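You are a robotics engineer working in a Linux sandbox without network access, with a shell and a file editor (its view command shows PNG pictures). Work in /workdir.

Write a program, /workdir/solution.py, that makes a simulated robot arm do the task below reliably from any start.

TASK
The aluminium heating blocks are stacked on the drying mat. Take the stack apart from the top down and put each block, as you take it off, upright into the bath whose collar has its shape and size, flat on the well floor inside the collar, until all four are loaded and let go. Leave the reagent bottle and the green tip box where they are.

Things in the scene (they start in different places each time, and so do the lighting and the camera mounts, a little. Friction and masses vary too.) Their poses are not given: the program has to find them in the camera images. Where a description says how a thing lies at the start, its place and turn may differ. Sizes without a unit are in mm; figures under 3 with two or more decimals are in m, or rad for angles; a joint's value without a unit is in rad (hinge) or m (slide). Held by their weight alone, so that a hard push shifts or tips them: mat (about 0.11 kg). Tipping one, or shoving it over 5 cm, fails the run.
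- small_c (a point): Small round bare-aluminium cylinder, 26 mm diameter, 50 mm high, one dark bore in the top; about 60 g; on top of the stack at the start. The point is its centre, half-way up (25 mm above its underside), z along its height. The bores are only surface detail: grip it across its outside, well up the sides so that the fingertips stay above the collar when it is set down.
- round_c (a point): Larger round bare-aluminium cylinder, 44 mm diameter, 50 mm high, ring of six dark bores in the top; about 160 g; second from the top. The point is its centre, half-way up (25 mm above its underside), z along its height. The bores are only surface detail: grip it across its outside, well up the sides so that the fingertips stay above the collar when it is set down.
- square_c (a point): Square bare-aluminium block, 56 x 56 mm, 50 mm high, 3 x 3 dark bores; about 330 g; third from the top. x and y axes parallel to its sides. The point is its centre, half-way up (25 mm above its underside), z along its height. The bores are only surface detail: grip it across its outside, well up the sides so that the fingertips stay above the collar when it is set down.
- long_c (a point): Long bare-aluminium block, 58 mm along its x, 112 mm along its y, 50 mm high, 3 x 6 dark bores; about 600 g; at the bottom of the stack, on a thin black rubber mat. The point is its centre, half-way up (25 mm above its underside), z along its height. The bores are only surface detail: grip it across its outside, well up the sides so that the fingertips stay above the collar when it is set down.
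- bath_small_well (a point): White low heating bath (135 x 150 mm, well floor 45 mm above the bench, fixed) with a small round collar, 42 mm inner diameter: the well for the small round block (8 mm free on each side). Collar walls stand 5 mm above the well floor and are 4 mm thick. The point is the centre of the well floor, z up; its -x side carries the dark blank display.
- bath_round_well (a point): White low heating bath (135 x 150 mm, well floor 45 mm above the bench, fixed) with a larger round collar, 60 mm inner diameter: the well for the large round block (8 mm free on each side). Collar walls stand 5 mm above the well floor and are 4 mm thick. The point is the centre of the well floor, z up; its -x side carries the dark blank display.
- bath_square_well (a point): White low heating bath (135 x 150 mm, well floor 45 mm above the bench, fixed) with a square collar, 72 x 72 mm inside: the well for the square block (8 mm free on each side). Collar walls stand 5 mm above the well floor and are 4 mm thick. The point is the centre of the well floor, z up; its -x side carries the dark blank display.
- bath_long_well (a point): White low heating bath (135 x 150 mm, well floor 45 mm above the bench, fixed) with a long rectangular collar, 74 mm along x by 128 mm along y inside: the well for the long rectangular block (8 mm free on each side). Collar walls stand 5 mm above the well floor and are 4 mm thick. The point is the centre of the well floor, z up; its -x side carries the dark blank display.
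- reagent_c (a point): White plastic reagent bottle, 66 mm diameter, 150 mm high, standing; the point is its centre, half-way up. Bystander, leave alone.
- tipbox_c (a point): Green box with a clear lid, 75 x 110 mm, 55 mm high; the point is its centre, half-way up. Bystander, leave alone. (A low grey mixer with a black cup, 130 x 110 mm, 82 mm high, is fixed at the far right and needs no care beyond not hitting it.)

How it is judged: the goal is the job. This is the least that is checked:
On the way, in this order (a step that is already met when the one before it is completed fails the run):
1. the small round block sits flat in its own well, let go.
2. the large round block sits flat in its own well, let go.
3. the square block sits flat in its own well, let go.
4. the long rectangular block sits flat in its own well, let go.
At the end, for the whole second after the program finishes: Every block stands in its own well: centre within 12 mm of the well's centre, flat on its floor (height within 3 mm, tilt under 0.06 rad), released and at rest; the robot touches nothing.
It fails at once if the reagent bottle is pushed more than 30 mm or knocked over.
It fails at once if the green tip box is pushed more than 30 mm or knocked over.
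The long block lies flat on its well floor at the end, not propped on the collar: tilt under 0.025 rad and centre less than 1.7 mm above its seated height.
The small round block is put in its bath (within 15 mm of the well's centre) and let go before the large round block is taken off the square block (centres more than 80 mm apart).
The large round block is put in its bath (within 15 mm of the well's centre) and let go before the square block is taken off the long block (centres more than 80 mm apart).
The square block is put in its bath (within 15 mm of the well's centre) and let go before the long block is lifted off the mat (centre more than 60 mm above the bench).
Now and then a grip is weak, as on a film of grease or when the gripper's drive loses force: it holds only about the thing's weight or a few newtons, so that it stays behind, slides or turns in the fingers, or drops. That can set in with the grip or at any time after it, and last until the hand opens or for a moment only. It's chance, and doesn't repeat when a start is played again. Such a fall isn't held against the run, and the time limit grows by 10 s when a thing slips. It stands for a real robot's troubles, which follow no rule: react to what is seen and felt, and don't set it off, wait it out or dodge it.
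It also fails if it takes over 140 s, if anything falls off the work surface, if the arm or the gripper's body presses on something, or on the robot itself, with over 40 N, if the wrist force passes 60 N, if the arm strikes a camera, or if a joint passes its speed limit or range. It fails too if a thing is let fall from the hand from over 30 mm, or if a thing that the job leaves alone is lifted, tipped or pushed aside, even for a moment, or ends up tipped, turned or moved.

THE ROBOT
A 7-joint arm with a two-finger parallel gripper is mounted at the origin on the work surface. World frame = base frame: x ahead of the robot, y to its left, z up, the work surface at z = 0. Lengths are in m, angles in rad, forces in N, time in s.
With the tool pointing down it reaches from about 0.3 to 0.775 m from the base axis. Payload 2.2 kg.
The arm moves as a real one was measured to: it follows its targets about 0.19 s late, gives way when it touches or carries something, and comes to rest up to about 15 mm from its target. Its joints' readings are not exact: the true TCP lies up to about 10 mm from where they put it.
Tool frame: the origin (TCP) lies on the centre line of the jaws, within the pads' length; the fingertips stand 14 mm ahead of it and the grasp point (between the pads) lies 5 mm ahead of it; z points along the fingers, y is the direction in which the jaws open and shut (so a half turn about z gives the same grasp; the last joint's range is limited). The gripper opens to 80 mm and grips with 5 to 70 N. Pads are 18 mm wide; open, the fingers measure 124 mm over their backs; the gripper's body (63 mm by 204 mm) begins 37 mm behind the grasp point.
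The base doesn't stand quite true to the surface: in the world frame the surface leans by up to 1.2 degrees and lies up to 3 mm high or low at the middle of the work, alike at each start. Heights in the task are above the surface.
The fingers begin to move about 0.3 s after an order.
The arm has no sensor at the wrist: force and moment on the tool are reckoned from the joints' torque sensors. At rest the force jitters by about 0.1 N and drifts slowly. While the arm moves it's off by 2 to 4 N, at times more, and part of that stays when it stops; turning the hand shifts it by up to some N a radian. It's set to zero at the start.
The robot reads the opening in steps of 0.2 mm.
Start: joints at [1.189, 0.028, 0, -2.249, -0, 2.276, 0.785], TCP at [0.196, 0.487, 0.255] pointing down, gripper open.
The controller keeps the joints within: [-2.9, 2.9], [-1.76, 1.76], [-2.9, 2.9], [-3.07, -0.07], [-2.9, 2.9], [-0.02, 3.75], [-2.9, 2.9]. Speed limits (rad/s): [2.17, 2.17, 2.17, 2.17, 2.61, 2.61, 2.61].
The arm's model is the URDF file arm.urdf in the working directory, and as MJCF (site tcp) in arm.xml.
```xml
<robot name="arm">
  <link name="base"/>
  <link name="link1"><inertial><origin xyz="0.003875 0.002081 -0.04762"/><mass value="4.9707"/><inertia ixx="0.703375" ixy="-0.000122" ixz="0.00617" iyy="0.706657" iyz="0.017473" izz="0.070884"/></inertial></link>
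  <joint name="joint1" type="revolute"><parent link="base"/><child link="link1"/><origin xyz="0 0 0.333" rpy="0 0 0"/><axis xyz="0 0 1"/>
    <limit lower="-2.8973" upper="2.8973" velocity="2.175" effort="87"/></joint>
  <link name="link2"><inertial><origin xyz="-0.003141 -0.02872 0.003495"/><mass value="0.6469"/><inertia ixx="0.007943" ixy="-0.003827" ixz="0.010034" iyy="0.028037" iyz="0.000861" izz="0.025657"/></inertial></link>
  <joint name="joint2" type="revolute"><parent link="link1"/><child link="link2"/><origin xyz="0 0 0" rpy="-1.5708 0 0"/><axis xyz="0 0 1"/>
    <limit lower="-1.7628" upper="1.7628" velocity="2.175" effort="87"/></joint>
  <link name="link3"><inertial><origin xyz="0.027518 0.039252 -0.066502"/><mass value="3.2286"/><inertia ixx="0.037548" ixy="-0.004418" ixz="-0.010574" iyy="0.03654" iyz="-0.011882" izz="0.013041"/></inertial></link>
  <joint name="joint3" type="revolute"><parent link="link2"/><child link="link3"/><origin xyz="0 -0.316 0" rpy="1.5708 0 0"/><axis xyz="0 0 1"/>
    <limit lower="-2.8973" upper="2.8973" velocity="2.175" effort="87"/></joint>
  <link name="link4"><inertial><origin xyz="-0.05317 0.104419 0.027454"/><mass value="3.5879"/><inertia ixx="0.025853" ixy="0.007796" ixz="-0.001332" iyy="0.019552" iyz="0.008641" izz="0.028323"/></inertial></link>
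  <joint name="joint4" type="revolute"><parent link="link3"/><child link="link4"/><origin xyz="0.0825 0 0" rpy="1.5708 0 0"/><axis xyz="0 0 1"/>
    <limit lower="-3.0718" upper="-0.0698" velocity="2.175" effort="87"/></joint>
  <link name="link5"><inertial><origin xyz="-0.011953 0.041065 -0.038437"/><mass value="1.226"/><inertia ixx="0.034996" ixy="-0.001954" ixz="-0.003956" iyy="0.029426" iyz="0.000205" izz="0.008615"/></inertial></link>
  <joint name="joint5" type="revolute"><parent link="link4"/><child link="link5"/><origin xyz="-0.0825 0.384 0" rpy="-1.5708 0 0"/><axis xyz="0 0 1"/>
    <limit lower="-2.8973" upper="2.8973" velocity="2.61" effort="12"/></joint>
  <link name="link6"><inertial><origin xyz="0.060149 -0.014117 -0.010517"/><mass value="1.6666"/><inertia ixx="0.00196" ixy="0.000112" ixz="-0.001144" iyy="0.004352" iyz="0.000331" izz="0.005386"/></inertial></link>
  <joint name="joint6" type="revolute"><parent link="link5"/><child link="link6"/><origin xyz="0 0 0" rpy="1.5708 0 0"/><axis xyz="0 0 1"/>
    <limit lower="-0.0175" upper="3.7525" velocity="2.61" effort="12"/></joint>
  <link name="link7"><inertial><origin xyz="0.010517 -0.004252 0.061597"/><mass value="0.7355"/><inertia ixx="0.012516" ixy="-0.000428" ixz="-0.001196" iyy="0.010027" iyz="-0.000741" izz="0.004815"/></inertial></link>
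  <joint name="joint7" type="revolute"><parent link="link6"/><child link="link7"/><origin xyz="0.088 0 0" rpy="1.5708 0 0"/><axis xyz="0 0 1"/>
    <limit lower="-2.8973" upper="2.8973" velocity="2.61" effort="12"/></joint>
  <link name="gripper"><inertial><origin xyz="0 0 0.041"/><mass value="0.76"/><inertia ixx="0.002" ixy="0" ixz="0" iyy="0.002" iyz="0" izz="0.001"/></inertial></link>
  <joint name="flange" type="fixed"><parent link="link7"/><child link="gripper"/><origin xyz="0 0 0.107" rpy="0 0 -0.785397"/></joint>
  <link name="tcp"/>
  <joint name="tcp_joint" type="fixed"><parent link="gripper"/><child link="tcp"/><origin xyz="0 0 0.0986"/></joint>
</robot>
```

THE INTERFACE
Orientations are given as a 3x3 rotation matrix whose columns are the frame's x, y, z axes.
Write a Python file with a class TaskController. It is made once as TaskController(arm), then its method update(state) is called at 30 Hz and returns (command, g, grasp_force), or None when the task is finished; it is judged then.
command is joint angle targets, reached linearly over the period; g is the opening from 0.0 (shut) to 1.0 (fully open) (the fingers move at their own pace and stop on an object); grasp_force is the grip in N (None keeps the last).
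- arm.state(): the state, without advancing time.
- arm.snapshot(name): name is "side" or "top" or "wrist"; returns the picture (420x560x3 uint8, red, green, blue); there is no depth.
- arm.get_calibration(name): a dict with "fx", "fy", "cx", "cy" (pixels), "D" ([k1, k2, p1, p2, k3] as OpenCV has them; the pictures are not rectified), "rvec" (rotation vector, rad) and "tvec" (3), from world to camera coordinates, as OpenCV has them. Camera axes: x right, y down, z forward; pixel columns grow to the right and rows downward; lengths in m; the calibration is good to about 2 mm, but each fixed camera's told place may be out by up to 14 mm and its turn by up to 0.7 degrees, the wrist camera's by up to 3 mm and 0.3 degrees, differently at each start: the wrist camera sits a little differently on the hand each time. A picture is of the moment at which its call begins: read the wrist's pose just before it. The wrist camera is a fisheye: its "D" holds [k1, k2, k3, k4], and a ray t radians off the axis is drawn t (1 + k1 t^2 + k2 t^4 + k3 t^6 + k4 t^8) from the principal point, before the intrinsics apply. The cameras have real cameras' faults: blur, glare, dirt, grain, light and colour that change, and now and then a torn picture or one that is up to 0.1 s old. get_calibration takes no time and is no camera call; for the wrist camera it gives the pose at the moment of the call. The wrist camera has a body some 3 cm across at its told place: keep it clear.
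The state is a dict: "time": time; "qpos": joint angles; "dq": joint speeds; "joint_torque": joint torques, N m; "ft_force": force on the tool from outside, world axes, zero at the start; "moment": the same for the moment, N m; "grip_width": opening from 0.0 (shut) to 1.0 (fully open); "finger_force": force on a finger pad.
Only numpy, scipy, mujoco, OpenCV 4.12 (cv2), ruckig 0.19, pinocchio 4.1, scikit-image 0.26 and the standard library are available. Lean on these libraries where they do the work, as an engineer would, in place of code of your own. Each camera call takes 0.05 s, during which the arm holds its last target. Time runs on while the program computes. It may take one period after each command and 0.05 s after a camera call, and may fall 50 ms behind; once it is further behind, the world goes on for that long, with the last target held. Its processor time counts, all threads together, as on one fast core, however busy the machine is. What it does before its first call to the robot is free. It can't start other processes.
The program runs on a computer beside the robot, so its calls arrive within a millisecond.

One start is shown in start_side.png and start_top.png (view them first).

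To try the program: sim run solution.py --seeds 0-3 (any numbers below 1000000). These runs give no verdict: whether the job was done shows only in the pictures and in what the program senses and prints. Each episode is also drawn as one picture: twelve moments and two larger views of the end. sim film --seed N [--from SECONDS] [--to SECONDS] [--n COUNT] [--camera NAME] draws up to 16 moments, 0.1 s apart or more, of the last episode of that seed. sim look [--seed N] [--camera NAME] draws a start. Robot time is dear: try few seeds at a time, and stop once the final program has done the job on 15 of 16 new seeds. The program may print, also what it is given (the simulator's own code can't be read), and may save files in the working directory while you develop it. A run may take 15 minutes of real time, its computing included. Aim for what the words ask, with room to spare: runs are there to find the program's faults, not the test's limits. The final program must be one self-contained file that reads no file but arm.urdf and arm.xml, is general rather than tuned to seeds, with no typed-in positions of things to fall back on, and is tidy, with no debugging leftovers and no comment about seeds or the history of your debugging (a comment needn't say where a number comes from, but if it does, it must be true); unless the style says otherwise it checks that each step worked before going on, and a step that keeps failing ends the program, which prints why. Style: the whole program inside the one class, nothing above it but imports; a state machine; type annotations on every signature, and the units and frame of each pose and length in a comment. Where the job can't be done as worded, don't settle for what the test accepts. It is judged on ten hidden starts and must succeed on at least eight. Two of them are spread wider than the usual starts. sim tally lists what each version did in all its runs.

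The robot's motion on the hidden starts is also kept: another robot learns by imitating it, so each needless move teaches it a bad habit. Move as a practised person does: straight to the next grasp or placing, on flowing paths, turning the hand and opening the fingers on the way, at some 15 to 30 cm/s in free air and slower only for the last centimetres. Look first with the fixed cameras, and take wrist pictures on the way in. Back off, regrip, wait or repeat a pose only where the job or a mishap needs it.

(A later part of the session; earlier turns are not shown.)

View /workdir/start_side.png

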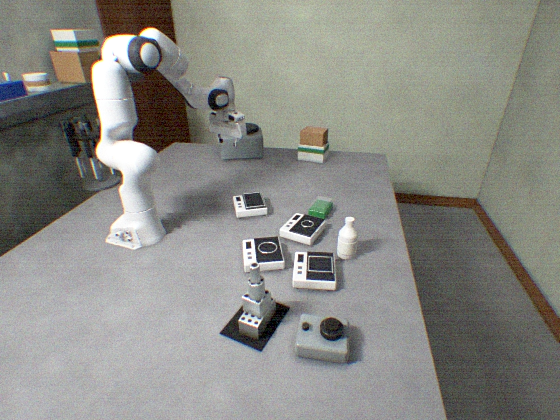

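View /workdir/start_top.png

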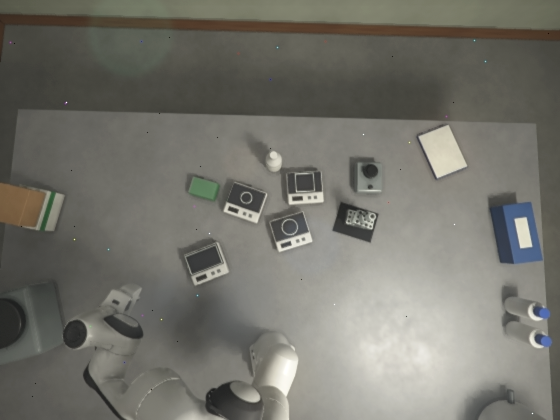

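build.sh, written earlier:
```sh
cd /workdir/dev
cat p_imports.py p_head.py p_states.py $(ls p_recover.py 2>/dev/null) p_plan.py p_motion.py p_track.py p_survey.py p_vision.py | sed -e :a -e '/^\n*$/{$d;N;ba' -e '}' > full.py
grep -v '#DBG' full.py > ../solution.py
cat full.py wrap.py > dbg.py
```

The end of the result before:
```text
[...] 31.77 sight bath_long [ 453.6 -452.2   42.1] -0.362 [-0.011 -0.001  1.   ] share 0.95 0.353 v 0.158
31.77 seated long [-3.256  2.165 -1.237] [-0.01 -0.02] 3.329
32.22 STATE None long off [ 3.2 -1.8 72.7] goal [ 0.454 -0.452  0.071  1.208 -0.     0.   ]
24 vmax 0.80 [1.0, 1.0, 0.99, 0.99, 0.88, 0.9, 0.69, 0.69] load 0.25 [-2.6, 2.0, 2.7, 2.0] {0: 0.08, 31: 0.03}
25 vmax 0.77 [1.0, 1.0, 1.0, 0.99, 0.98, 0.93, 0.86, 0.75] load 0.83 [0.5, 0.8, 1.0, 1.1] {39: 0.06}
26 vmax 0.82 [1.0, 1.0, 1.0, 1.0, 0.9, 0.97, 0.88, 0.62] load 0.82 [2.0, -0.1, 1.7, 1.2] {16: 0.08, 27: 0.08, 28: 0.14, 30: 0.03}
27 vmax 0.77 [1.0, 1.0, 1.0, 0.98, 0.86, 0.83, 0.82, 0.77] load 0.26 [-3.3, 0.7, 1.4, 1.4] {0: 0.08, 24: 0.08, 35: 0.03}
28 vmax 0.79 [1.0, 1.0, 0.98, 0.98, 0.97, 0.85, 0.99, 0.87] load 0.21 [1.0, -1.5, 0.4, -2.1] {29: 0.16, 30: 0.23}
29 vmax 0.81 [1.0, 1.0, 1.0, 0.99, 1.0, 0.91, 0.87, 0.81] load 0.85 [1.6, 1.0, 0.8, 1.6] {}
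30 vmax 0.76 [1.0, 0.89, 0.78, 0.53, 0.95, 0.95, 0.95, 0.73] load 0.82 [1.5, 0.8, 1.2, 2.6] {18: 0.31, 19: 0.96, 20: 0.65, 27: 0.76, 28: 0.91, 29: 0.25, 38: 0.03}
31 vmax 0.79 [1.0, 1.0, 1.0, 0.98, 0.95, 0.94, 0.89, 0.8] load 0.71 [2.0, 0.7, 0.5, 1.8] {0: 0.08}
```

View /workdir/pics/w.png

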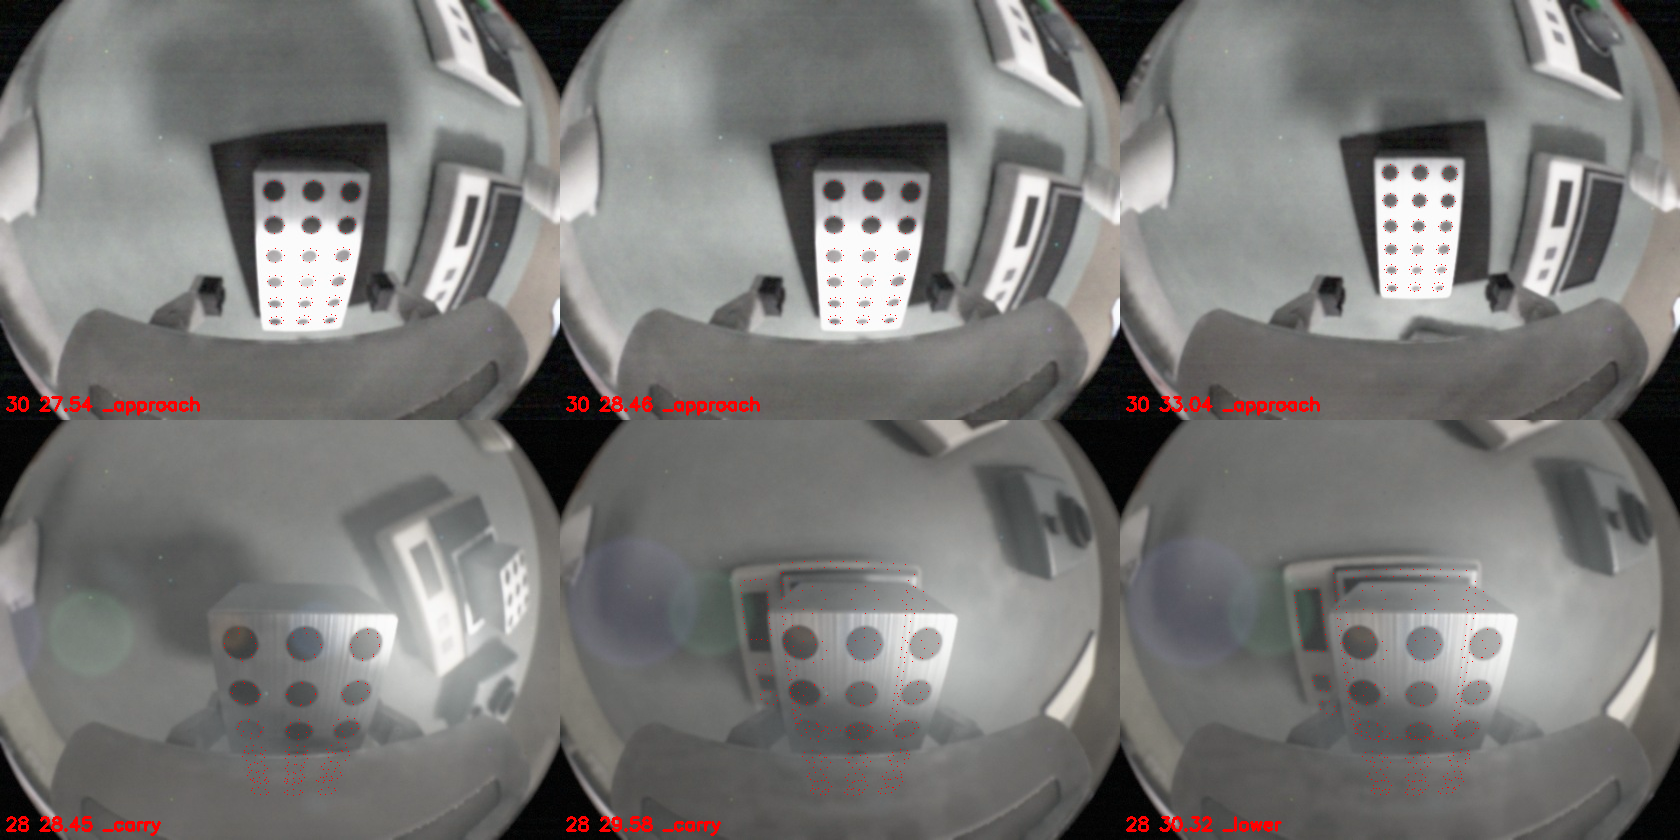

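```bash
cd /workdir; cat > dev/t_replay.py <<'E'
from off import *
from collections import defaultdict
R=defaultdict(list)
for n in sys.argv[1:]:
    d=load('r'+n);c=C(A(d['log'][0]['st']));c.layout=d['layout'];c._fuse=c._update_poses=lambda *a:0;N=[];c.note=lambda *a,draw=0:N.append(a);ref={};rows=[]
    for i in d['ims']:
        if i['cam']!='wrist':continue
        c._sense(i['st']);c.held=i['held'];b=c.block=i['block'];c.poses=i['poses'];v=c._view(i['im'],i['cal'],i['hand']);c.sightings={};N.clear()
        name=b if c.held is None else 'bath_'+b
        if c.held is not None:ref.setdefault(b,c.poses[b]);ref[name]=c.poses[name]
        c._sight(v,name)
        if N:rows.append((name,c.sightings[name][0].pose if c.sightings else None,i['st']['time']))
        if c.held is not None:
            p=c._sight_close(v,b,v.hand@c.held);R['held_'+b].append(np.nan if p is None else np.linalg.norm((p-v.hand@c.held)[:3,3]))
    for name,p,t in rows:
        R[name].append(np.nan if p is None else np.linalg.norm((p-ref[name])[:3,3]))
        if R[name][-1]>.014:print(n,name,'%.2f'%t,(p-ref[name])[:3,3])
for k in sorted(R):x=np.array(R[k])*1e3;print(k,len(x),'ok %.2f'%np.isfinite(x).mean(),np.nanpercentile(x,[50,90,100]).round(1))
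E
export OMP_NUM_THREADS=1; python dev/t_replay.py 24 25 26 27 28 29 30 31; PYTHONPATH=dev python - <<'E'
from ed import *
sub('p_vision','np.r_[spread, 0.25] ** 2','np.r_[spread, 0.25, 0.8] ** 2',
'''np.zeros(7)  # the six of spread, then by how many pixels blur lets bright areas swell''','''np.zeros(8)  # the six of spread, then by how many pixels bright and burnt-out areas swell''',
'''            miss = peak - reach - 1 + (after - before) / np.maximum(4 * top - 2 * before - 2 * after, 1e-3) + change[6]
''','''            swell = np.c_[np.ones(len(model)), np.clip((profile[:, -1] - 225) / 20, 0, 1)]
            miss = peak - reach - 1 + (after - before) / np.maximum(4 * top - 2 * before - 2 * after, 1e-3)
            miss += swell @ change[6:]
''','1 + 0.15 * np','1 + 0.06 * np','-np.ones(len(model))]','-swell]',
'''        return SimpleNamespace(pose=pose, covariance=pose[:3, :3] @ covariance[:3, :3] @ pose[:3, :3].T,
                               in_sight=len(model) / len(self.models[name]), share=np.mean(clear & (np.abs(miss) < 1)),
''','''        found = clear & (miss < 1) & (miss > (-1.8 if name in self.BLOCKS else -1))  # glare narrows the bores
        return SimpleNamespace(pose=pose, covariance=pose[:3, :3] @ covariance[:3, :3] @ pose[:3, :3].T,
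                               in_sight=len(model) / len(self.models[name]), share=found.mean(),
''','''        seen = self._visible(view, grid[::3, ::3], name).astype(np.float32)
        field = self._directions(self._sample(view.grey, self._project(view, grid)))
        field *= cv2.resize(seen, field.shape[1::-1])[..., None]
''','''        seen = cv2.resize(self._visible(view, grid[::3, ::3], name).astype(np.float32), grid.shape[1::-1])
        field = self._directions(self._sample(view.grey, self._project(view, grid))) * seen[..., None]
''','''            scores.append(cv2.matchTemplate(field, template, cv2.TM_CCORR))
''','''            scores.append(cv2.matchTemplate(field, template, cv2.TM_CCORR))
            if view.hand is not None and seen.min() < 1:  # a hidden edge counts for half, a missing one for nothing
                scores[-1] += 0.5 * cv2.matchTemplate(1 - seen, np.linalg.norm(template, axis=-1), cv2.TM_CCORR)
''')
sub('p_states','''        located = self.doubt.get(self.block, 1) < 0.0035 or (hidden and self._waited() > 0.6)
''','''        doubt = self.doubt.get(self.block, 1)
        located = doubt < 0.0035 or (self._waited() > 0.6 and (doubt < 0.006 or hidden))
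''')
E
sh dev/build.sh; python dev/t_replay.py 24 25 26 27 28 29 30 31
```

```text
24 small 2.67 [ 0.015 -0.009 -0.002]
27 small 1.13 [ 0.024 -0.008 -0.005]
bath_long 49 ok 0.84 [1.  2.6 9.1]
bath_round 60 ok 1.00 [1.3 4.9 9.8]
bath_small 69 ok 0.99 [ 1.6  6.3 10.2]
bath_square 45 ok 0.96 [1.  3.5 7.8]
held_long 90 ok 0.82 [0.1 1.4 4.6]
held_round 84 ok 1.00 [0.1 1.  4.7]
held_small 86 ok 0.72 [0.2 1.6 6.1]
held_square 94 ok 1.00 [0.1 0.2 3.9]
long 87 ok 0.66 [1.  3.2 7.2]
round 60 ok 0.98 [1.5 3.4 7.1]
small 60 ok 0.98 [ 1.9  6.  25.5]
square 75 ok 0.75 [0.9 2.1 3.8]
24 small 2.67 [ 0.015 -0.009 -0.002]
27 small 1.13 [ 0.022 -0.006 -0.004]
bath_long 49 ok 0.96 [1.1 2.7 9.1]
bath_round 60 ok 1.00 [1.5 4.9 8.8]
bath_small 68 ok 1.00 [ 1.6  6.3 10.1]
bath_square 45 ok 1.00 [1.  3.3 5.8]
held_long 90 ok 0.91 [0.1 2.9 4.2]
held_round 84 ok 1.00 [0.1 0.9 4.6]
held_small 86 ok 0.78 [0.2 2.8 6.1]
held_square 94 ok 1.00 [0.1 0.2 3.9]
long 87 ok 0.98 [1.6 4.6 7.5]
round 60 ok 1.00 [1.5 3.4 7.1]
small 60 ok 0.98 [ 1.7  5.1 23.2]
square 75 ok 0.99 [1.1 2.3 5.7]
```

```bash
cd /workdir; python dev/off.py n r24 2 9 | grep -v 'bath\|mat' | cut -c1-110;  python dev/off.py n r27 0 3 | grep -v 'bath' | cut -c1-110; python /tmp/c.py 24:2.67,6,8 27:1.13,5,7.5
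```

View /workdir/pics/w.png

```text
2.67 sight small [716.5  82.3 211.4] -0.069 [ 0.001 -0.004  1.   ] share 0.938 1.0 v 0.284
2.95 sight small [719.2  71.3 202.3] -0.069 [ 0.002 -0.005  1.   ] share 1.0 1.0 v 0.272
3.32 sight small [712.6  74.2 201.2] -0.069 [ 0.    -0.002  1.   ] share 1.0 1.0 v 0.229
3.50 sight small [710.8  75.9 202.1] -0.069 [ 0.    -0.001  1.   ] share 1.0 1.0 v 0.14
3.68 sight small [710.   76.4 202.3] -0.069 [-0.001 -0.     1.   ] share 1.0 1.0 v 0.064
3.83 STATE _descend small off [ 3.1 -1.6 70.9] goal [ 0.711  0.077  0.184  1.189 -0.    -0.   ]
3.87 sight small [710.3  77.  203.8] -0.069 [-0.001 -0.     1.   ] share 1.0 1.0 v 0.075
4.05 sight small [710.6  77.7 205. ] -0.069 [-0.001  0.     1.   ] share 1.0 1.0 v 0.078
4.23 sight small [710.8  79.  207. ] -0.069 [-0.002  0.001  1.   ] share 1.0 1.0 v 0.081
4.42 sight small [710.9  79.9 208.2] -0.069 [-0.002 -0.     1.   ] share 1.0 1.0 v 0.08
4.57 STATE _close small off [-0.7 -0.5 11.7] goal [ 0.711  0.078  0.185  1.189 -0.    -0.   ]
5.23 STATE _carry small off [219.4  79.4 109.9] goal [ 0.491 -0.001  0.073  1.189  0.     0.   ]
5.27 load [ -1.   -3.  -22.3] [-0.001 -0.005] 1.258 share 0.531 1.0
5.27 load [ -6.7  -2.3 -17.1] [-0.001 -0.005] 1.258 share 0.469 1.0
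5.65 load [  2.   -3.  -22.6] [-0.001 -0.005] 1.258 share 0.219 1.0
5.65 load [ -7.1  -2.3 -16.7] [-0.001 -0.005] 1.258 share 0.5 1.0
6.03 load [  1.4  -3.1 -21.7] [-0.001 -0.005] 1.258 share 0.25 1.0
6.03 load [  8.2  -3.2 -27.7] [-0.001 -0.005] 1.258 share 0.25 1.0
6.28 load [ -0.6  -3.  -22.7] [-0.001 -0.005] 1.258 share 0.5 1.0
6.28 load [ -7.8  -2.1 -15.9] [-0.001 -0.005] 1.258 share 0.344 1.0
6.47 load [  0.1  -3.1 -23.3] [-0.001 -0.005] 1.258 share 0.562 1.0
6.47 load [  7.7  -2.7 -27.3] [-0.001 -0.005] 1.258 share 0.219 1.0
6.65 load [ -0.2  -3.1 -23.1] [-0.001 -0.005] 1.258 share 0.531 1.0
6.65 load [  8.   -4.1 -27.5] [-0.001 -0.005] 1.258 share 0.241 0.906
6.83 load [ -0.1  -3.2 -23.2] [-0.001 -0.005] 1.258 share 0.562 1.0
6.83 load [ -7.   -2.3 -16.9] [-0.001 -0.005] 1.258 share 0.438 1.0
6.98 STATE _lower small off [ 2.  -1.1 45.1] goal [0.487 0.    0.069 1.189 0.    0.   ]
7.02 load [ -0.9  -3.  -22.3] [-0.001 -0.005] 1.258 share 0.5 1.0
7.02 load [ -8.1  -2.1 -15.6] [-0.001 -0.005] 1.258 share 0.406 1.0
7.20 load [ -0.9  -3.  -22.1] [-0.001 -0.005] 1.258 share 0.469 1.0
7.20 load [ -7.6  -2.3 -16.3] [-0.001 -0.005] 1.258 share 0.438 1.0
7.38 load [  1.6  -2.8 -22.4] [-0.001 -0.005] 1.258 share 0.25 1.0
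7.38 load [ -7.7  -2.1 -15.7] [-0.001 -0.005] 1.258 share 0.25 1.0
7.90 STATE _release small off [-0.601 -0.376 -2.643] goal [0.489 0.004 0.07  1.189 0.    0.   ]
8.33 grip round [ 0.    0.   -0.02] [ 0. -0. -1.] 0.931 1.863 [ 0.709  0.091  0.141  1.189 -0.    -0.   ]
8.33 STATE _approach round off [-220.3  -87.6  -72.9] goal [ 0.709  0.091  0.141  1.189 -0.    -0.   ]
8.53 load [  1.5  -2.7 -23.4] [-0.002 -0.006] 1.258 share 0.25 1.0
8.72 load [ -0.9  -2.6 -21.8] [-0.001 -0.005] 1.258 share 0.531 1.0
8.90 load [-0.6 -5.2 -2.5] [-0.    -0.003] 1.258 share 1.0 1.0
8.90 seated small [-2.739  1.016 -1.836] [-0.007  0.001] 2.584
0.00 STATE _survey small off [0. 0. 0.] goal [0.195 0.487 0.249 1.189 0.002 0.   ]
0.72 grip small [ 0.    0.   -0.02] [ 0. -0. -1.] 2.159 4.3 [ 0.462  0.41   0.183  1.189 -0.     0.   ]
0.72 STATE _approach small off [-266.6   76.3   65.6] goal [ 0.462  0.41   0.183  1.189 -0.     0.   ]
0.75 sight mat [460.5 428.4  17.4] 0.341 [-0.008  0.005  1.   ] share 0.919 0.721 v 0.0
1.13 sight mat [461.6 426.7  16.9] 0.339 [-0.004  0.006  1.   ] share 1.0 0.721 v 0.15
1.52 sight mat [463.4 423.4  16.1] 0.341 [0.004 0.011 1.   ] share 0.984 0.709 v 0.293
1.52 sight small [447.2 408.  205.2] 0.341 [ 0.002 -0.004  1.   ] share 1.0 1.0 v 0.293
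1.70 sight mat [464.5 421.4  12.2] 0.342 [0.    0.004 1.   ] share 0.937 0.733 v 0.241
1.70 sight small [445.1 407.  203.7] 0.341 [-0.    -0.001  1.   ] share 1.0 1.0 v 0.241
1.88 sight mat [464.8 419.6   9.9] 0.343 [-0.001  0.003  1.   ] share 0.91 0.779 v 0.216
1.88 sight small [442.7 407.  203.5] 0.341 [-0.001 -0.001  1.   ] share 1.0 1.0 v 0.216
2.07 sight mat [463.4 417.8  14.3] 0.346 [-0.001  0.001  1.   ] share 0.688 0.744 v 0.132
2.07 sight small [441.2 407.5 203.3] 0.341 [-0.001 -0.     1.   ] share 1.0 1.0 v 0.132
2.25 sight mat [464.2 417.1  14.4] 0.326 [-0.004  0.005  1.   ] share 0.643 0.814 v 0.07
2.25 sight small [440.8 408.2 204.4] 0.341 [-0.001 -0.     1.   ] share 1.0 1.0 v 0.07
2.33 STATE _descend small off [ 4.7 -3.3 68.7] goal [ 0.441  0.408  0.184  1.189 -0.    -0.   ]
2.43 sight small [441.  408.6 205.5] 0.341 [-0.001  0.001  1.   ] share 1.0 1.0 v 0.091
2.62 sight small [440.7 409.3 206.4] 0.341 [-0.002  0.     1.   ] share 1.0 1.0 v 0.066
2.80 sight small [440.3 409.6 206.7] 0.341 [-0.003  0.     1.   ] share 1.0 1.0 v 0.064
```

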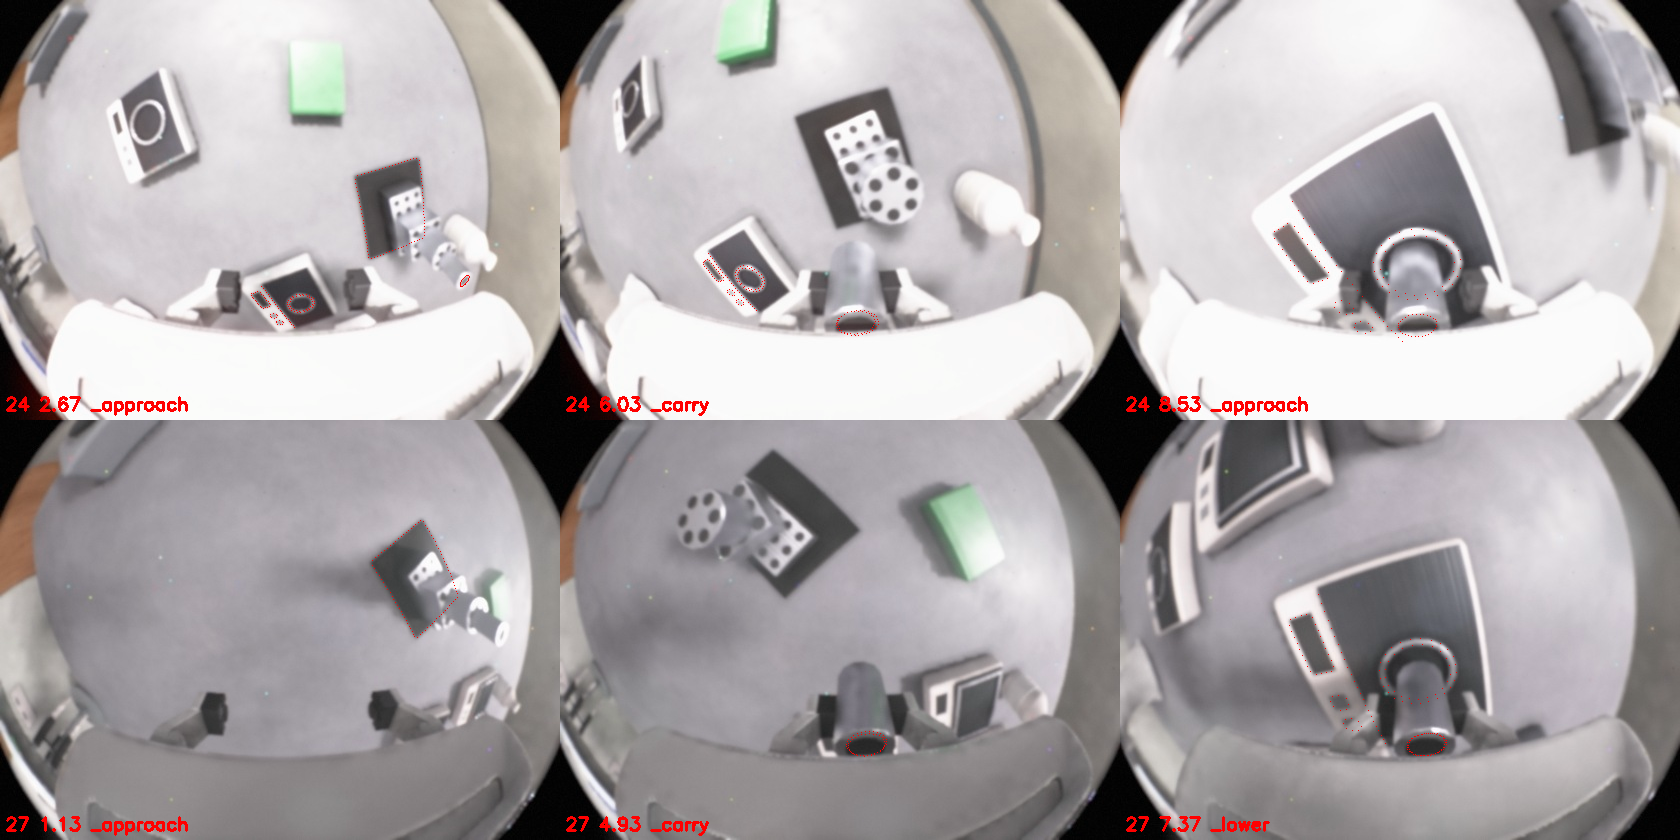

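```bash
cd /workdir; cat > /tmp/h2.py <<'E'
import sys;sys.path.insert(0,'dev')
from off import *
for n in (24,25,26,27,28,29,30,31):
    d=load(f'r{n}');c=C(A(d['log'][0]['st']));R=[]
    for i in d['ims']:
        if i['state']=='_descend' and i['block'] in('long','square','round') and i['draw']:
            c._sense(i['st']);c.poses=i['poses'];c.block=i['block'];v=c._view(i['im'],i['cal'],i['hand']);z=i['draw'][0][1][2,3]-.05*(4-c.BLOCKS.index(c.block));g=c.poses['mat'].copy();g[2,3]=z
            (_,g),=c._search(v,'mat',g,.015,[0],.001);o=[]
            m0=c._rectangle((0,0,0),(.065,.0825),-1,.001)
            for ax,sg in((0,1),(0,-1),(1,1),(1,-1)):
                c.models['e']=m0[np.isclose(m0[:,ax]*sg,(.065,.0825)[ax])];sp=np.full(6,1e-6);sp[ax]=.01;f=c._fit(v,'e',g,sp)
                o.append(sg*(np.linalg.inv(g)@f.pose)[ax,3]*1e3 if f and f.share>.6 else np.nan)
            R.append((130+o[0]+o[1],165+o[2]+o[3],(c.poses['mat'][2,3]-z)*1e3))
    print(n,np.nanmedian(R,0))
E
python /tmp/h2.py 2>/dev/null
```

```text
24 [129.807 170.048   2.864]
25 [129.801 171.594   0.886]
26 [129.91  170.849   3.862]
27 [130.284 172.286   6.125]
28 [131.144 172.147   5.955]
29 [130.053 171.304   1.227]
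30 [130.243 171.4     1.754]
31 [129.887 171.21    2.316]
```

```bash
cd /workdir; sed -i 's/(0.065, 0.0825)/(0.065, 0.085)/; s/key=lambda option: option\[0\]/key=itemgetter(0)/' dev/p_*.py; PYTHONPATH=dev python - <<'E'
from ed import *
sub('p_imports','from types','from operator import attrgetter, itemgetter\nfrom types')
sub('p_plan','depths = (0.020, 0.014)','depths = (0.016 if self.block == "small" else 0.019, 0.013)','0.3 * (0.020 - depth)','0.3 * (depths[0] - depth)',
''' + 0.005 * abs(tilt), (0, shift, -depth, np.pi / 2, tilt, 0))
                 for depth, shift, tilt in product(depths, shifts, tilts)]  # stations in the block frame''',''' + 0.005 * abs(tilt),
                  (0, shift, -depth, np.pi / 2, tilt, 0))  # a station in the block frame
                 for depth, shift, tilt in product(depths, shifts, tilts)]''',
'  # toppled: stood up by a tilted hand whose camera faces the bores','  # toppled: stood up with the camera facing the bores')
sub('p_vision','(0.008, 32,','(0.008, 44,','(0.020, 0.105, 0.032)','(0.022, 0.105, 0.032)')
sub('p_track','key=lambda fit: -fit.distance)','key=attrgetter("distance"), reverse=True)','key=lambda match: -match[0])','key=itemgetter(0), reverse=True)',
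'max(baths, key=lambda name: self.doubt.get(name, 1))','max((self.doubt.get(name, 1), name) for name in baths)[1]',
'''block: str, guess: np.ndarray) -> np.ndarray | None:
        """World pose of a block at the fingers, partly hidden by the hand, if it is within a few mm of the guess."""''','''block: str, guess: np.ndarray, share: float) -> np.ndarray | None:
        """World pose of a block at the fingers, if that share of its edges in sight is found near the guess."""''',
'fit.share > 0.68','fit.share > share','view.hand @ self.held)','view.hand @ self.held, 0.7)','key=itemgetter(0))[1])\n        if pose','key=itemgetter(0))[1], 0.85)\n        if pose',
'''tilt = 0.08 if self.failures.get(name) else 0.012  # rad; after a mishap a block may lean''','''tilt = 0.08 if self.failures.get(name) and name != "small" else 0.012  # rad; after a mishap it may lean''')
sub('p_states','block, self.poses[block])\n','block, self.poses[block], 0.7)\n','''        self._sense(self.arm.state())
        if not missing''','''        self._sense(self.arm.state())
        if not missing''','''self._station(self.hand) * (1, 1, 1, 0, 0, 0) + self.aim * (0, 0, 0, 1, 1, 1)''','np.r_[self.hand[:3, 3], self.aim[3:]]')
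sub('p_survey','''            _, pose = max(found, key=lambda match: match[0] - brightness(match[1], 0.8) / brightness(match[1], 1.2))
''','''            merits = [score - brightness(pose, 0.8) / brightness(pose, 1.2) for score, pose in found]
            _, pose = found[np.argmax(merits)]
''')
E
sed -i 's/v.hand@c.held);R/v.hand@c.held,.7);R/' dev/t_replay.py; sh dev/build.sh; awk 'length>120{print FILENAME":"NR": "length}' solution.py; grep -n lambda solution.py; wc -l solution.py; sed -n 1,470p solution.py
```

```bash
cd /workdir; export OMP_NUM_THREADS=1; python dev/t_replay.py 24 27 28 30 | tail -12; python dev/t_survey.py 0 64 | grep -v '^ ' > /tmp/new;  cut -d'[' -f5-8 /tmp/new | cut -d']' -f1-4 | diff - <(cut -d']' -f1-4 /tmp/old) | grep '^[<>]'
```

```text
solution.py:450: 123
1114:        nearest = min(self.layout, key=lambda name: np.linalg.norm(self.layout[name][:3, 3] - spot))
1366 solution.py
from collections import deque
from functools import reduce
from itertools import product
from operator import attrgetter, itemgetter
from types import SimpleNamespace
from typing import Any, Callable, Iterator

import cv2
import mujoco
import numpy as np
from numpy.typing import ArrayLike
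from scipy.optimize import linear_sum_assignment
from scipy.spatial import ConvexHull, KDTree
from scipy.spatial.transform import Rotation


class TaskController:
    """Takes a stack of four heating blocks apart and seats each block in its own bath.

    Units: m, rad, s, N. A pose is a 4 x 4 matrix, in the world (= base) frame unless a comment says otherwise.
    Frames:
      hand   the tool's axes, with the origin at the grasp point
      block  origin at the centre of the bored face, z out of that face
      bath   origin at the centre of the well floor, z up, display towards -x
      mat, mixer, tip box, bottle   origin at the centre of the top (of the mixer's cup), z up
    A station is a world pose of the hand as six numbers: x, y, z (m), the heading of the hand's x axis, and
    the tilts about its y and x axes (rad, both 0 when it points down).
    """

    # The things; lengths in m, each in the thing's own frame.
    BLOCKS = ("small", "round", "square", "long")  # from the top of the stack down
    CYLINDERS = ("small", "round")
    HALF = {"small": (0.013, 0.013), "round": (0.022, 0.022), "square": (0.028, 0.028), "long": (0.029, 0.056)}
    HEIGHT = 0.050
    WEIGHT = {"small": 0.6, "round": 1.6, "square": 3.2, "long": 5.9}  # N
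    GRIP_FORCE = {"small": 40.0, "round": 50.0, "square": 65.0, "long": 70.0}  # N
    SYMMETRY = {"round": np.pi / 3, "square": np.pi / 2, "long": np.pi, "mat": np.pi}  # rad, turns that look alike
    WELL_PLAY = 0.008  # between a centred block and its collar
    WELL_FLOOR = 0.045  # above the bench
    MAT_TOP = 0.003  # above the bench

    # Vision.
    BENCH_CENTRE = (0.55, 0.0)  # m, world x and y: the searched area takes in the arm's reach ahead
    BENCH_HALF = (0.42, 0.72)  # m, world x and y
    FISHEYE_RADIUS = 270  # pixels, usable part of the wrist picture
    LEVEL = (0.005, 0.005, 1e-4, 1e-3, 1e-3, 0.1)  # spread (see _fit) of a thing of known height

    # The arm.
    PERIOD = 1 / 30  # s
    GRASP_POINT = 0.005  # m along the tool's z from the TCP
    FULL_OPENING = 0.080  # m
    JOINT_SPEED = 1.5  # rad/s
    FRICTION = np.array([0.97, 0.8, 0.72, 0.47, 0.5, 0.6, 0.35])  # N m
    JOINT_STIFFNESS = np.array([40.0, 30, 50, 25, 35, 25, 10])  # N m/rad
    JOINT_DAMPING = np.array([4.0, 6, 5, 5, 3, 2, 1])  # N m s/rad
    HAND_DAMPING = np.array([37.0, 37, 37, 2, 2, 2])  # N s/m and N m s/rad, world axes
    HAND_STIFFNESS = np.array([400.0, 400, 400, 15, 15, 15])  # N/m and N m/rad, world axes

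    # Paths.
    TRAVEL, RISE, SINK, TOUCH = 0.27, 0.15, 0.08, 0.03  # m/s
    TURN_SPEED = np.array([1.0, 0.6, 0.6])  # rad/s, heading and tilts
    SMOOTHING = 0.5  # s over which corners are rounded
    MARGIN = 0.025  # m kept from things that are passed
    INMOST = 0.32  # m from the base axis, inside which a path does not cut
    UP = np.array([0.0, 0, 1, 0, 0, 0])  # a station's vertical
    ATTEMPTS = 7  # per block

    def __init__(self, arm: Any) -> None:
        cv2.setNumThreads(1)
        self.arm = arm
        self.model = mujoco.MjModel.from_xml_path("arm.xml")
        self.data = mujoco.MjData(self.model)
        self.models = self._edge_models()
        self.shapes = self._shapes()

        self.layout: dict[str, np.ndarray] = {}  # world poses according to the top camera
        self.poses: dict[str, np.ndarray] = {}  # best world poses, as the arm's own readings place them
        self.sightings: dict[str, list[SimpleNamespace]] = {}  # from the wrist camera
        self.doubt: dict[str, float] = {}  # m, level error to be expected in a sighted pose
        self.todo = list(self.BLOCKS)
        self.block = self.todo[0]
        self.unchecked: str | None = None  # a block that was let go and is yet to be seen seated
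        self.failures = dict.fromkeys(self.BLOCKS, 0)
        self.held: np.ndarray | None = None  # pose of the gripped block in the hand frame
        self.grip = np.eye(4)  # the planned pose of the block in the hand frame
        self.planned_load = np.eye(4)  # the pose of the block in the hand frame that the route allows for
        self.stopover: np.ndarray | None = None  # world pose where a toppled block is first to be laid down
        self.grasp = np.zeros(6)  # station at which the block was gripped
        self.first_view: SimpleNamespace | None = None  # the untouched bench from above
        self.outlined: np.ndarray | None = None  # world pose of a lying block whose bored end is yet unknown
        self.lost_at = np.zeros(3)  # m, world: where the block was last known to be
        self.lookouts: list[SimpleNamespace] = []  # places from which to look for it
        self.pictured_at = 0.0  # s

        self._sense(arm.state())
        self.goal = self._station(self.hand)  # station of the next grasp or placing
        self._halt(self.goal)
        self.moved_at = 0.0  # s
        self.wanted = deque([np.r_[self.now["time"], self.now["qpos"]]], maxlen=40)  # s, joint angles in rad
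        self.speed = np.zeros(7)  # rad/s, wanted
        self.trim = np.zeros(7)  # rad
        self.drive = np.zeros(7)  # share of each joint's friction that is made up for
        self.load = self.lift = 0.0  # N: weight in the hand, and how much of it is made up for so far
        self.yielding = False  # whether the hand gives way upwards to a contact
        self.forces: deque = deque(maxlen=14)  # N, world z, the latest readings
        self.free_force = 0.0  # N, world z, the reading just before a contact
        self.jaws = self.FULL_OPENING  # m, ordered opening
        self._enter(self._survey)

    def update(self, state: dict) -> tuple[np.ndarray, float, float] | None:
        """Run the current state once; return joint targets (rad), opening (0 to 1) and grip (N)."""
        self._sense(state)
        self.forces.append(state["ft_force"][2])
        self.state()
        if self.state is None:
            return None
        self._sense(self.arm.state())
        return self._servo(), self.jaws / self.FULL_OPENING, self.GRIP_FORCE[self.block]

    def _sense(self, state: dict) -> None:
        self.now = state
        self.hand, self.jacobian = self._kinematics(state["qpos"])  # world pose
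        self.opening = state["grip_width"] * self.FULL_OPENING  # m

    # ------------------------------------------------------------------ states

    def _enter(self, state: Callable[[], None] | None) -> None:
        self.state = state
        self.entered_at = self.now["time"]

    def _stop(self, reason: str) -> None:
        print(f"Stopped: {reason}.")
        self._enter(None)

    def _waited(self) -> float:
        """Time (s) spent in this state since the route ran out."""
        return 0.0 if self.route else self.now["time"] - max(self.moved_at, self.entered_at)

    def _survey(self) -> None:
        """Find everything with the top camera."""
        view = self.first_view = self._top_view()
        self.layout = {}
        self._find_baths(view)
        self._find_mat(view)
        self._find_bystanders(view)
        missing = {"mat", "bottle", *("bath_" + block for block in self.BLOCKS)} - set(self.layout)
        self._sense(self.arm.state())
        if not missing:
            self._update_poses()
            self._start_approach()
        elif self._waited() > 8:
            self._stop(f"the top camera does not show {', '.join(sorted(missing))}")

    def _start_next(self) -> None:
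        """Set off for the next block, or away from the last."""
        if self.todo:
            self.block = self.todo[0]
            self._start_approach()
        else:
            self.route = [(self._clear_of(self._obstacles(True), self.lead) + 0.02 * self.UP, self.RISE)]
            self._enter(self._withdraw)

    def _start_approach(self) -> None:
        in_the_open, self.stopover = self.stopover is not None, None
        cost = self._choose_grip()
        cramped = cost > 0.055 and self.poses[self.block][2, 2] < 0.8  # toppled, with no room to stand it up
        if (cramped or self.outlined is not None) and not in_the_open:
            self.stopover = self._open_place()
            cost = self._choose_grip()
        if np.isinf(cost):
            self._stop(f"no grip takes the {self.block} block from where it lies to its well")
            return
        back = np.r_[-self._hand_pose(self.goal)[:3, 2], 0, 0, 0]
        self._plan_route(self.goal + 0.088 * back)
        self.route.append((self.goal + 0.044 * back, self.SINK))
        self._enter(self._approach)

    def _approach(self) -> None:
        """Travel until the fingertips are just short of the block, sighting it on the way."""
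        if self.now["time"] - self.entered_at > 0.6:
            self.jaws = self._wide()
        curious = self.unchecked or self._off_goal() < 0.2 or any("bath_" + b not in self.doubt for b in self.todo)
        view = self._glance() if curious or self.block == self.BLOCKS[0] else None
        if view:
            if not self._check_seated(view):
                return
            if self.block == self.BLOCKS[0] and not self.failures[self.block]:
                self._sight(view, "mat")
            unseen = not self.sightings.get(self.block)
            self._sight(view, self.block)
            self._sight_baths(view)
            self._retarget(next(self._stations(self.poses[self.block], self.grip, self.goal)))
            first_sight = unseen and self.sightings.get(self.block) and self.stopover is None
            if first_sight and self._room(self.goal, self._obstacles(False)) < 0.006:  # it lies other than expected
                self._start_approach()
                return
        # The bores of a toppled block may be out of sight from here; it is then gripped where it was discovered.
        hidden = self.poses[self.block][2, 2] < 0.9 and (self.outlined is None or self.stopover is not None)
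        doubt = self.doubt.get(self.block, 1)
        located = doubt < 0.0035 or (self._waited() > 0.6 and (doubt < 0.006 or hidden))
        if not self.route and not self.unchecked and located and self._lined_up():
            self.route = [(self.goal, self.SINK)]
            self.free_force = float(np.median(self.forces))
            self._enter(self._descend)
        elif self._waited() > 2.5:
            self._retry("it is not to be seen where it was expected")

    def _descend(self) -> None:
        """Bring the open fingers down round the block."""
        height = self.hand[2, 3] - self.goal[2]
        view = self._glance() if height > 0.02 else None
        if view:
            self._sight(view, self.block)
            self._retarget(next(self._stations(self.poses[self.block], self.grip, self.goal)))
        if self._push() > 9 and height > 0.006:
            self._halt(np.r_[self.hand[:3, 3], self.aim[3:]])
            self._retry("the fingers met something on the way down")
        elif (height < 0.012 and self._off_goal() < 0.0035) or self._waited() > 1.2:
            self.jaws = 0.0
            self._enter(self._close)

    def _close(self) -> None:
        """Wait until the fingers press on something as wide as the block, then set off with it."""
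        if abs(self.opening - self._width()) < 0.003 and self._firm():
            self.grasp = self.goal
            self.held = np.linalg.inv(self.hand) @ self.poses[self.block]
            self.load = self.WEIGHT[self.block]
            self._start_carry(0.04)
        elif self.opening < self._width() - 0.005 or self._waited() > 1.5:
            self._retry("the fingers did not get a firm hold")

    def _start_carry(self, rise: float) -> None:
        """Plan the way to the well for the block as it now sits in the hand, rising (m) first."""
        cost, station = self._choose_station(self._destination(), self.held, self.goal)
        self.goal = station if np.isfinite(cost) else next(self._stations(self._destination(), self.held, self.goal))
        self.planned_load = self.held
        self._plan_route(self.goal + 0.05 * self.UP, rise)
        self.route.append((self.goal + 0.018 * self.UP, self.SINK))
        self._enter(self._carry)

    def _carry(self) -> None:
        """Take the block to just above its collar, watching both."""
        if not self._watch_load(self._glance()):
            return
        if not self._firm() and np.linalg.norm(self.aim[:3] - self.grasp[:3]) < 0.025:
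            self._halt(self.aim)
            self.goal, self.load = self.grasp, 0.0
            self.route = [(self.goal, self.RISE)]
            self._enter(self._set_back)
        elif np.abs(self._apply(self.held - self.planned_load, self.shapes[self.block])).max() > 0.009:
            self._start_carry(max(0.0, self.grasp[2] + 0.04 - self.lead[2]) if self._at_grasp() else 0.0)
        elif not self.route and (self._aimed() or self._waited() > 2):
            self.route = [(self.goal + 0.012 * self.UP, self.SINK), (self.goal - 0.02 * self.UP, self.TOUCH)]
            self.free_force = float(np.median(self.forces))
            self._enter(self._lower)

    def _lower(self) -> None:
        """Let the block down until the well floor is felt to carry it."""
        height = self.hand[2, 3] - self.goal[2]
        if not self._watch_load(self._glance() if height > 0.012 else None):
            return
        self.yielding = height < 0.007
        if height > 0.012:
            self.free_force = float(np.median(self.forces))
        if self._push() > (2.5 if self.yielding else 9) or height < -0.012 or self._waited() > 0.6:
            self._halt(np.r_[self.aim[:2], self.hand[2, 3] - 0.001, self.aim[3:]])
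            self.load = 0.0
            self.jaws = self._wide()
            self._enter(self._release)

    def _release(self) -> None:
        """Open the fingers and go on."""
        if self.opening > self._width() + 0.008:
            self.poses[self.block] = self.hand @ self.held
            self.held, self.yielding = None, False
            self._forget(self.block)
            if self.stopover is None:
                self.unchecked, self.outlined = self.todo.pop(0), None
            self.pictured_at = self.now["time"]  # the block gets a moment to settle before it is looked at
            self._start_next()
        elif self._waited() > 3:
            self._stop("the fingers do not open")

    def _withdraw(self) -> None:
        """Rise clear of the last block."""
        view = self._glance() if self.unchecked else None
        if view:
            self._check_seated(view)
        elif not self.unchecked and self._waited() > self.SMOOTHING:
            print("All four blocks are in their baths.")
            self._enter(None)

    # ------------------------------------------------------------------ states after a mishap

    def _set_back(self) -> None:
        """Return a block whose grip went slack before it had left its place, and grip it anew."""
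        if self._waited() > 0.3 and np.linalg.norm(self.hand[:3, 3] - self.grasp[:3]) < 0.004 or self._waited() > 1:
            self.jaws = self._wide()
        if self.opening > self._width() + 0.004 or self._waited() > 3:
            if self._another_try("the grip went slack"):
                self.held, self.jaws = None, 0.0
                self._enter(self._close)

    def _another_try(self, reason: str) -> bool:
        """Count a failure; False, with the program stopped, if the block has had too many."""
        self.failures[self.block] += 1
        if self.failures[self.block] >= self.ATTEMPTS:
            self._stop(f"{self.ATTEMPTS} tries at the {self.block} block failed, the last because {reason}")
            return False
        print(f"At {self.now['time']:.1f} s the {self.block} block needs another try: {reason}.")
        return True

    def _retry(self, reason: str) -> None:
        """Let go, and list where to look for the block."""
        if not self._another_try(reason):
            return
        former = self.poses[self.block]
        self.lost_at = (former if self.held is None else self.hand)[:3, 3].copy()
        guesses = [self._pose((*self.lost_at[:2], level + self.HEIGHT)) for level in (0.0, self.WELL_FLOOR)]
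        self.lookouts = [self._lookout(self.lost_at[:2], max(0.18, self.lost_at[2]), 0.06, guesses, 0.12)]
        if np.linalg.norm(self.lost_at[:2] - former[:2, 3]) < 0.04:
            before_face = former[:2, 3] + 0.04 * former[:2, 2]
            self.lookouts.insert(0, self._lookout(before_face, former[2, 3] + 0.06, 0.0, [former], 0.035))
        self.held = self.stopover = self.outlined = None
        self.load, self.yielding, self.jaws = 0.0, False, self._wide()
        self._forget(self.block)
        self._halt(self.aim)
        self._enter(self._let_go)

    def _lookout(self, place: np.ndarray, z: float, setback: float, guesses: list[np.ndarray],
                 reach: float) -> SimpleNamespace:
        """A station at world height z, a setback short of a world x and y (all m), with what to search from there."""
        heading = self.aim[3]
        station = np.r_[place - setback * np.array([np.cos(heading), np.sin(heading)]), z, heading, 0, 0]
        radius = np.linalg.norm(station[:2])
        station[:2] *= np.clip(radius, 0.3, 0.74) / radius
        station[3] += self._last_joint(station) - np.clip(self._last_joint(station), -2.5, 2.5)
        return SimpleNamespace(station=station, guesses=guesses, reach=reach, spot=None)

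    def _let_go(self) -> None:
        """Wait for the fingers to be off the block."""
        if self._waited() > 0.4 and (self.now["finger_force"] < 1 or self._waited() > 1.5):
            self._next_lookout()

    def _next_lookout(self) -> None:
        """Head for the next lookout or, after the last, out of the top camera's way."""
        if self.lookouts:
            station, state = self.lookouts[0].station, self._seek
        else:
            bearing = np.arctan2(self.lost_at[1], self.lost_at[0])
            bearing += 0.9 if bearing > 0 else -0.9
            place = 0.36 * np.array([np.cos(bearing), np.sin(bearing)])
            station, state = self._lookout(place, 0.25, 0.0, [], 0.0).station, self._stand_back
        self.goal = self._clear_of(self._obstacles(True), station)
        self._plan_route(self.goal, float(np.clip(self.goal[2] - self.lead[2], 0, 0.04)))
        self._enter(state)

    def _seek(self) -> None:
        """Look for the block's bores from a lookout."""
        view = self._glance() if self._waited() > 0.6 else None
        if not view:
            return
        for block in self.BLOCKS:
            self._sight(view, "bath_" + block)
        pose = self._discover(view, self.lookouts[0].guesses, self.lookouts[0].reach)
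        self._sense(self.arm.state())
        if pose is not None:
            self.poses[self.block], self.outlined = pose, None
            if self._seated(self.block):
                self.todo.pop(0)
                self._start_next()
            else:
                self._start_approach()
        elif self._waited() > 0.9:
            lookout = self.lookouts.pop(0)
            if lookout.spot is not None:  # no bores from above, so look at both ends and both sides
                self.outlined = self._lying_pose(view, lookout.spot)
                along, across = 0.16 * self.outlined[:2, 2], 0.16 * self.outlined[:2, 0]  # m, world
                self.lookouts = [self._lookout(lookout.spot[:2] + side, 0.15, 0.076, lookout.guesses, lookout.reach)
                                 for side in (along, -along, across, -across)]
            if self.lookouts or self.outlined is None:
                self._next_lookout()
            elif self.block == "long":
                self._stop("the long block has fallen so that its bores cannot be seen from any side")
            else:
                self.poses[self.block] = self.outlined
                self._start_approach()

    def _stand_back(self) -> None:
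        """Find the lost block with the top camera, then go and look at it from above."""
        if self._waited() < 0.6 or not self._another_try("its bores are not to be seen"):
            return
        spot = self._find_change(self._top_view())
        leans = np.radians([90] if self.block == "small" else [20, 38, 60, 90])
        attitudes = [(0.0, 0.0), *((lean, bearing) for lean in leans
                                   for bearing in np.linspace(0, 2 * np.pi, round(18 * np.sin(lean)), endpoint=False))]
        guesses = []
        for attitude, z in product(attitudes, (0.02, 0.045, 0.068)):  # m, world z of its centre
            centre = self._pose((*spot[:2], z))
            centre[:3, :3] = Rotation.from_euler("yz", attitude).as_matrix()
            guesses.append(centre @ self._pose((0, 0, self.HEIGHT / 2)))
        self.lookouts = [self._lookout(spot[:2], 0.15, 0.076, guesses, 0.025 + 0.6 * self.HALF[self.block][1])]
        self.lookouts[0].spot = spot
        self._next_lookout()

    # ------------------------------------------------------------------ checks

    def _watch_load(self, view: SimpleNamespace | None) -> bool:
        """Steer the held block at its well; False, with a retry begun, if it has left the fingers."""
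        if self.opening < self._width() - 0.005:
            self._retry("it slipped out of the fingers")
            return False
        if view and self.stopover is None:
            self._sight_load(view)
            self._sight(view, "bath_" + self.block)
            self._retarget(next(self._stations(self._destination(), self.held, self.goal)))
        return True

    def _check_seated(self, view: SimpleNamespace) -> bool:
        """Look at the block just let go; False, with a retry begun, if it is not seen in its well in time."""
        block = self.unchecked
        if block is None:
            return True
        self._sight(view, "bath_" + block)
        pose = self._sight_close(view, block, self.poses[block], 0.7)
        if pose is not None:
            self.poses[block] = pose
            if self._seated(block):
                self.unchecked = None
                return True
        if self.now["time"] - self.entered_at < 0.9:
            return True
        self.todo.insert(0, block)
        self.block, self.unchecked = block, None
        self._retry("it is not seen to sit in its well")
        return False

    def _seated(self, block: str) -> bool:
        """Whether the block stands upright on its well floor, wholly inside the collar."""
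        offset = np.linalg.inv(self._seat(block)) @ self.poses[block]  # pose in the frame of a centred block
        foot = self._apply(offset, self._outline(block, 0, -self.HEIGHT, 0)[:, :3])[:, :2]
        extent = np.linalg.norm(foot, axis=1, keepdims=True) if block in self.CYLINDERS else np.abs(foot)
        return bool("bath_" + block in self.doubt and (extent - self.HALF[block]).max() < self.WELL_PLAY - 0.001
                    and abs(offset[2, 3]) < 0.006 and offset[2, 2] > np.cos(0.08))

    def _lined_up(self) -> bool:
        """Whether the fingers are open and the hand is near enough to its line of approach to go on down."""
        hand = self._hand_pose(self.goal)
        aside = np.linalg.norm(np.cross(self.aim[:3] - hand[:3, 3], hand[:3, 2]))
        return bool(self.opening > self._wide() - 0.006 and aside < 0.012 and np.abs(self.aim - self.goal)[3:].max() < 0.2)

    def _aimed(self) -> bool:
        """Whether the well is known closely enough, and a steeply tilted hand has settled, to let the block down."""
        known = self.stopover is not None or self.doubt.get("bath_" + self.block, 1) < 0.0035
        return known and (abs(self.goal[4]) < 0.3 or (self._waited() > 0.5 and self._off_goal() < 0.002))

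    def _firm(self) -> bool:
        """Whether the fingers press as hard as ordered."""
        return self.now["finger_force"] > 0.9 * self.GRIP_FORCE[self.block]

    def _at_grasp(self) -> bool:
        """Whether the route has yet to leave the place of the grasp."""
        return bool(np.linalg.norm(self.lead[:2] - self.grasp[:2]) < 0.01)

    def _push(self) -> float:
        """Upward force (N) on the hand beyond what it felt in free air."""
        return min(self.forces[-1], self.forces[-2]) - self.free_force

    def _off_goal(self) -> float:
        """Level distance (m) of the hand from the goal."""
```

```text
bath_long 21 ok 1.00 [0.8 1.5 2.9]
bath_round 29 ok 1.00 [1.5 4.9 7.8]
bath_small 31 ok 1.00 [ 1.1  7.5 10.1]
bath_square 18 ok 1.00 [0.9 3.1 5.2]
held_long 47 ok 0.98 [0.3 3.1 4.8]
held_round 40 ok 1.00 [0.2 1.2 4.6]
held_small 45 ok 0.96 [3.2 3.9 6.6]
held_square 47 ok 1.00 [0.1 0.3 3.9]
long 55 ok 0.98 [3.2 4.6 5.9]
round 32 ok 1.00 [1.6 4.9 7.1]
small 32 ok 1.00 [ 2.4  6.3 23.4]
square 39 ok 1.00 [1.  1.9 5.7]
<  0.82 -0.03] [ 0.72 -0.36] [0.67 0.32] [ 0.68 -0.03
>  0.82 -0.03] [ 0.72 -0.36] [0.67 0.32] [ 0.69 -0.03
<  0.85 -0.02] [ 0.73 -0.36] [0.67 0.31] [0.51 0.13
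< 0.8  0.03] [ 0.75 -0.38] [0.67 0.33] [0.5  0.39
< 0.81 0.01] [ 0.73 -0.37] [0.62 0.36] [ 0.54 -0.38
>  0.85 -0.02] [ 0.73 -0.36] [0.67 0.31] [0.51 0.14
> 0.8  0.03] [ 0.75 -0.38] [0.67 0.33] [0.5 0.4
> 0.81 0.01] [ 0.73 -0.37] [0.62 0.36] [ 0.54 -0.39
< 0.73 0.  ] [ 0.72 -0.4 ] [0.7  0.29] [ 0.5  -0.45
> 0.73 0.  ] [ 0.72 -0.4 ] [0.7  0.29] [ 0.49 -0.45
<  0.76 -0.  ] [ 0.73 -0.39] [0.67 0.34] [ 0.35 -0.25
>  0.76 -0.  ] [ 0.73 -0.39] [0.67 0.34] [ 0.35 -0.24
<  0.81 -0.03] [ 0.75 -0.38] [0.71 0.32] [ 0.7  -0.17
>  0.81 -0.03] [ 0.75 -0.38] [0.71 0.32] [ 0.71 -0.17
<  0.81 -0.04] [ 0.74 -0.4 ] [0.67 0.31] [ 0.5  -0.37
<  0.82 -0.01] [ 0.74 -0.38] [0.68 0.36] [0.42 0.35
< 0.82 0.06] [ 0.74 -0.38] [0.72 0.35] [ 0.69 -0.04
>  0.81 -0.04] [ 0.74 -0.4 ] [0.67 0.31] [ 0.5  -0.38
>  0.82 -0.01] [ 0.74 -0.38] [0.68 0.36] [0.42 0.36
> 0.82 0.06] [ 0.74 -0.38] [0.72 0.35] [ 0.69 -0.05
```

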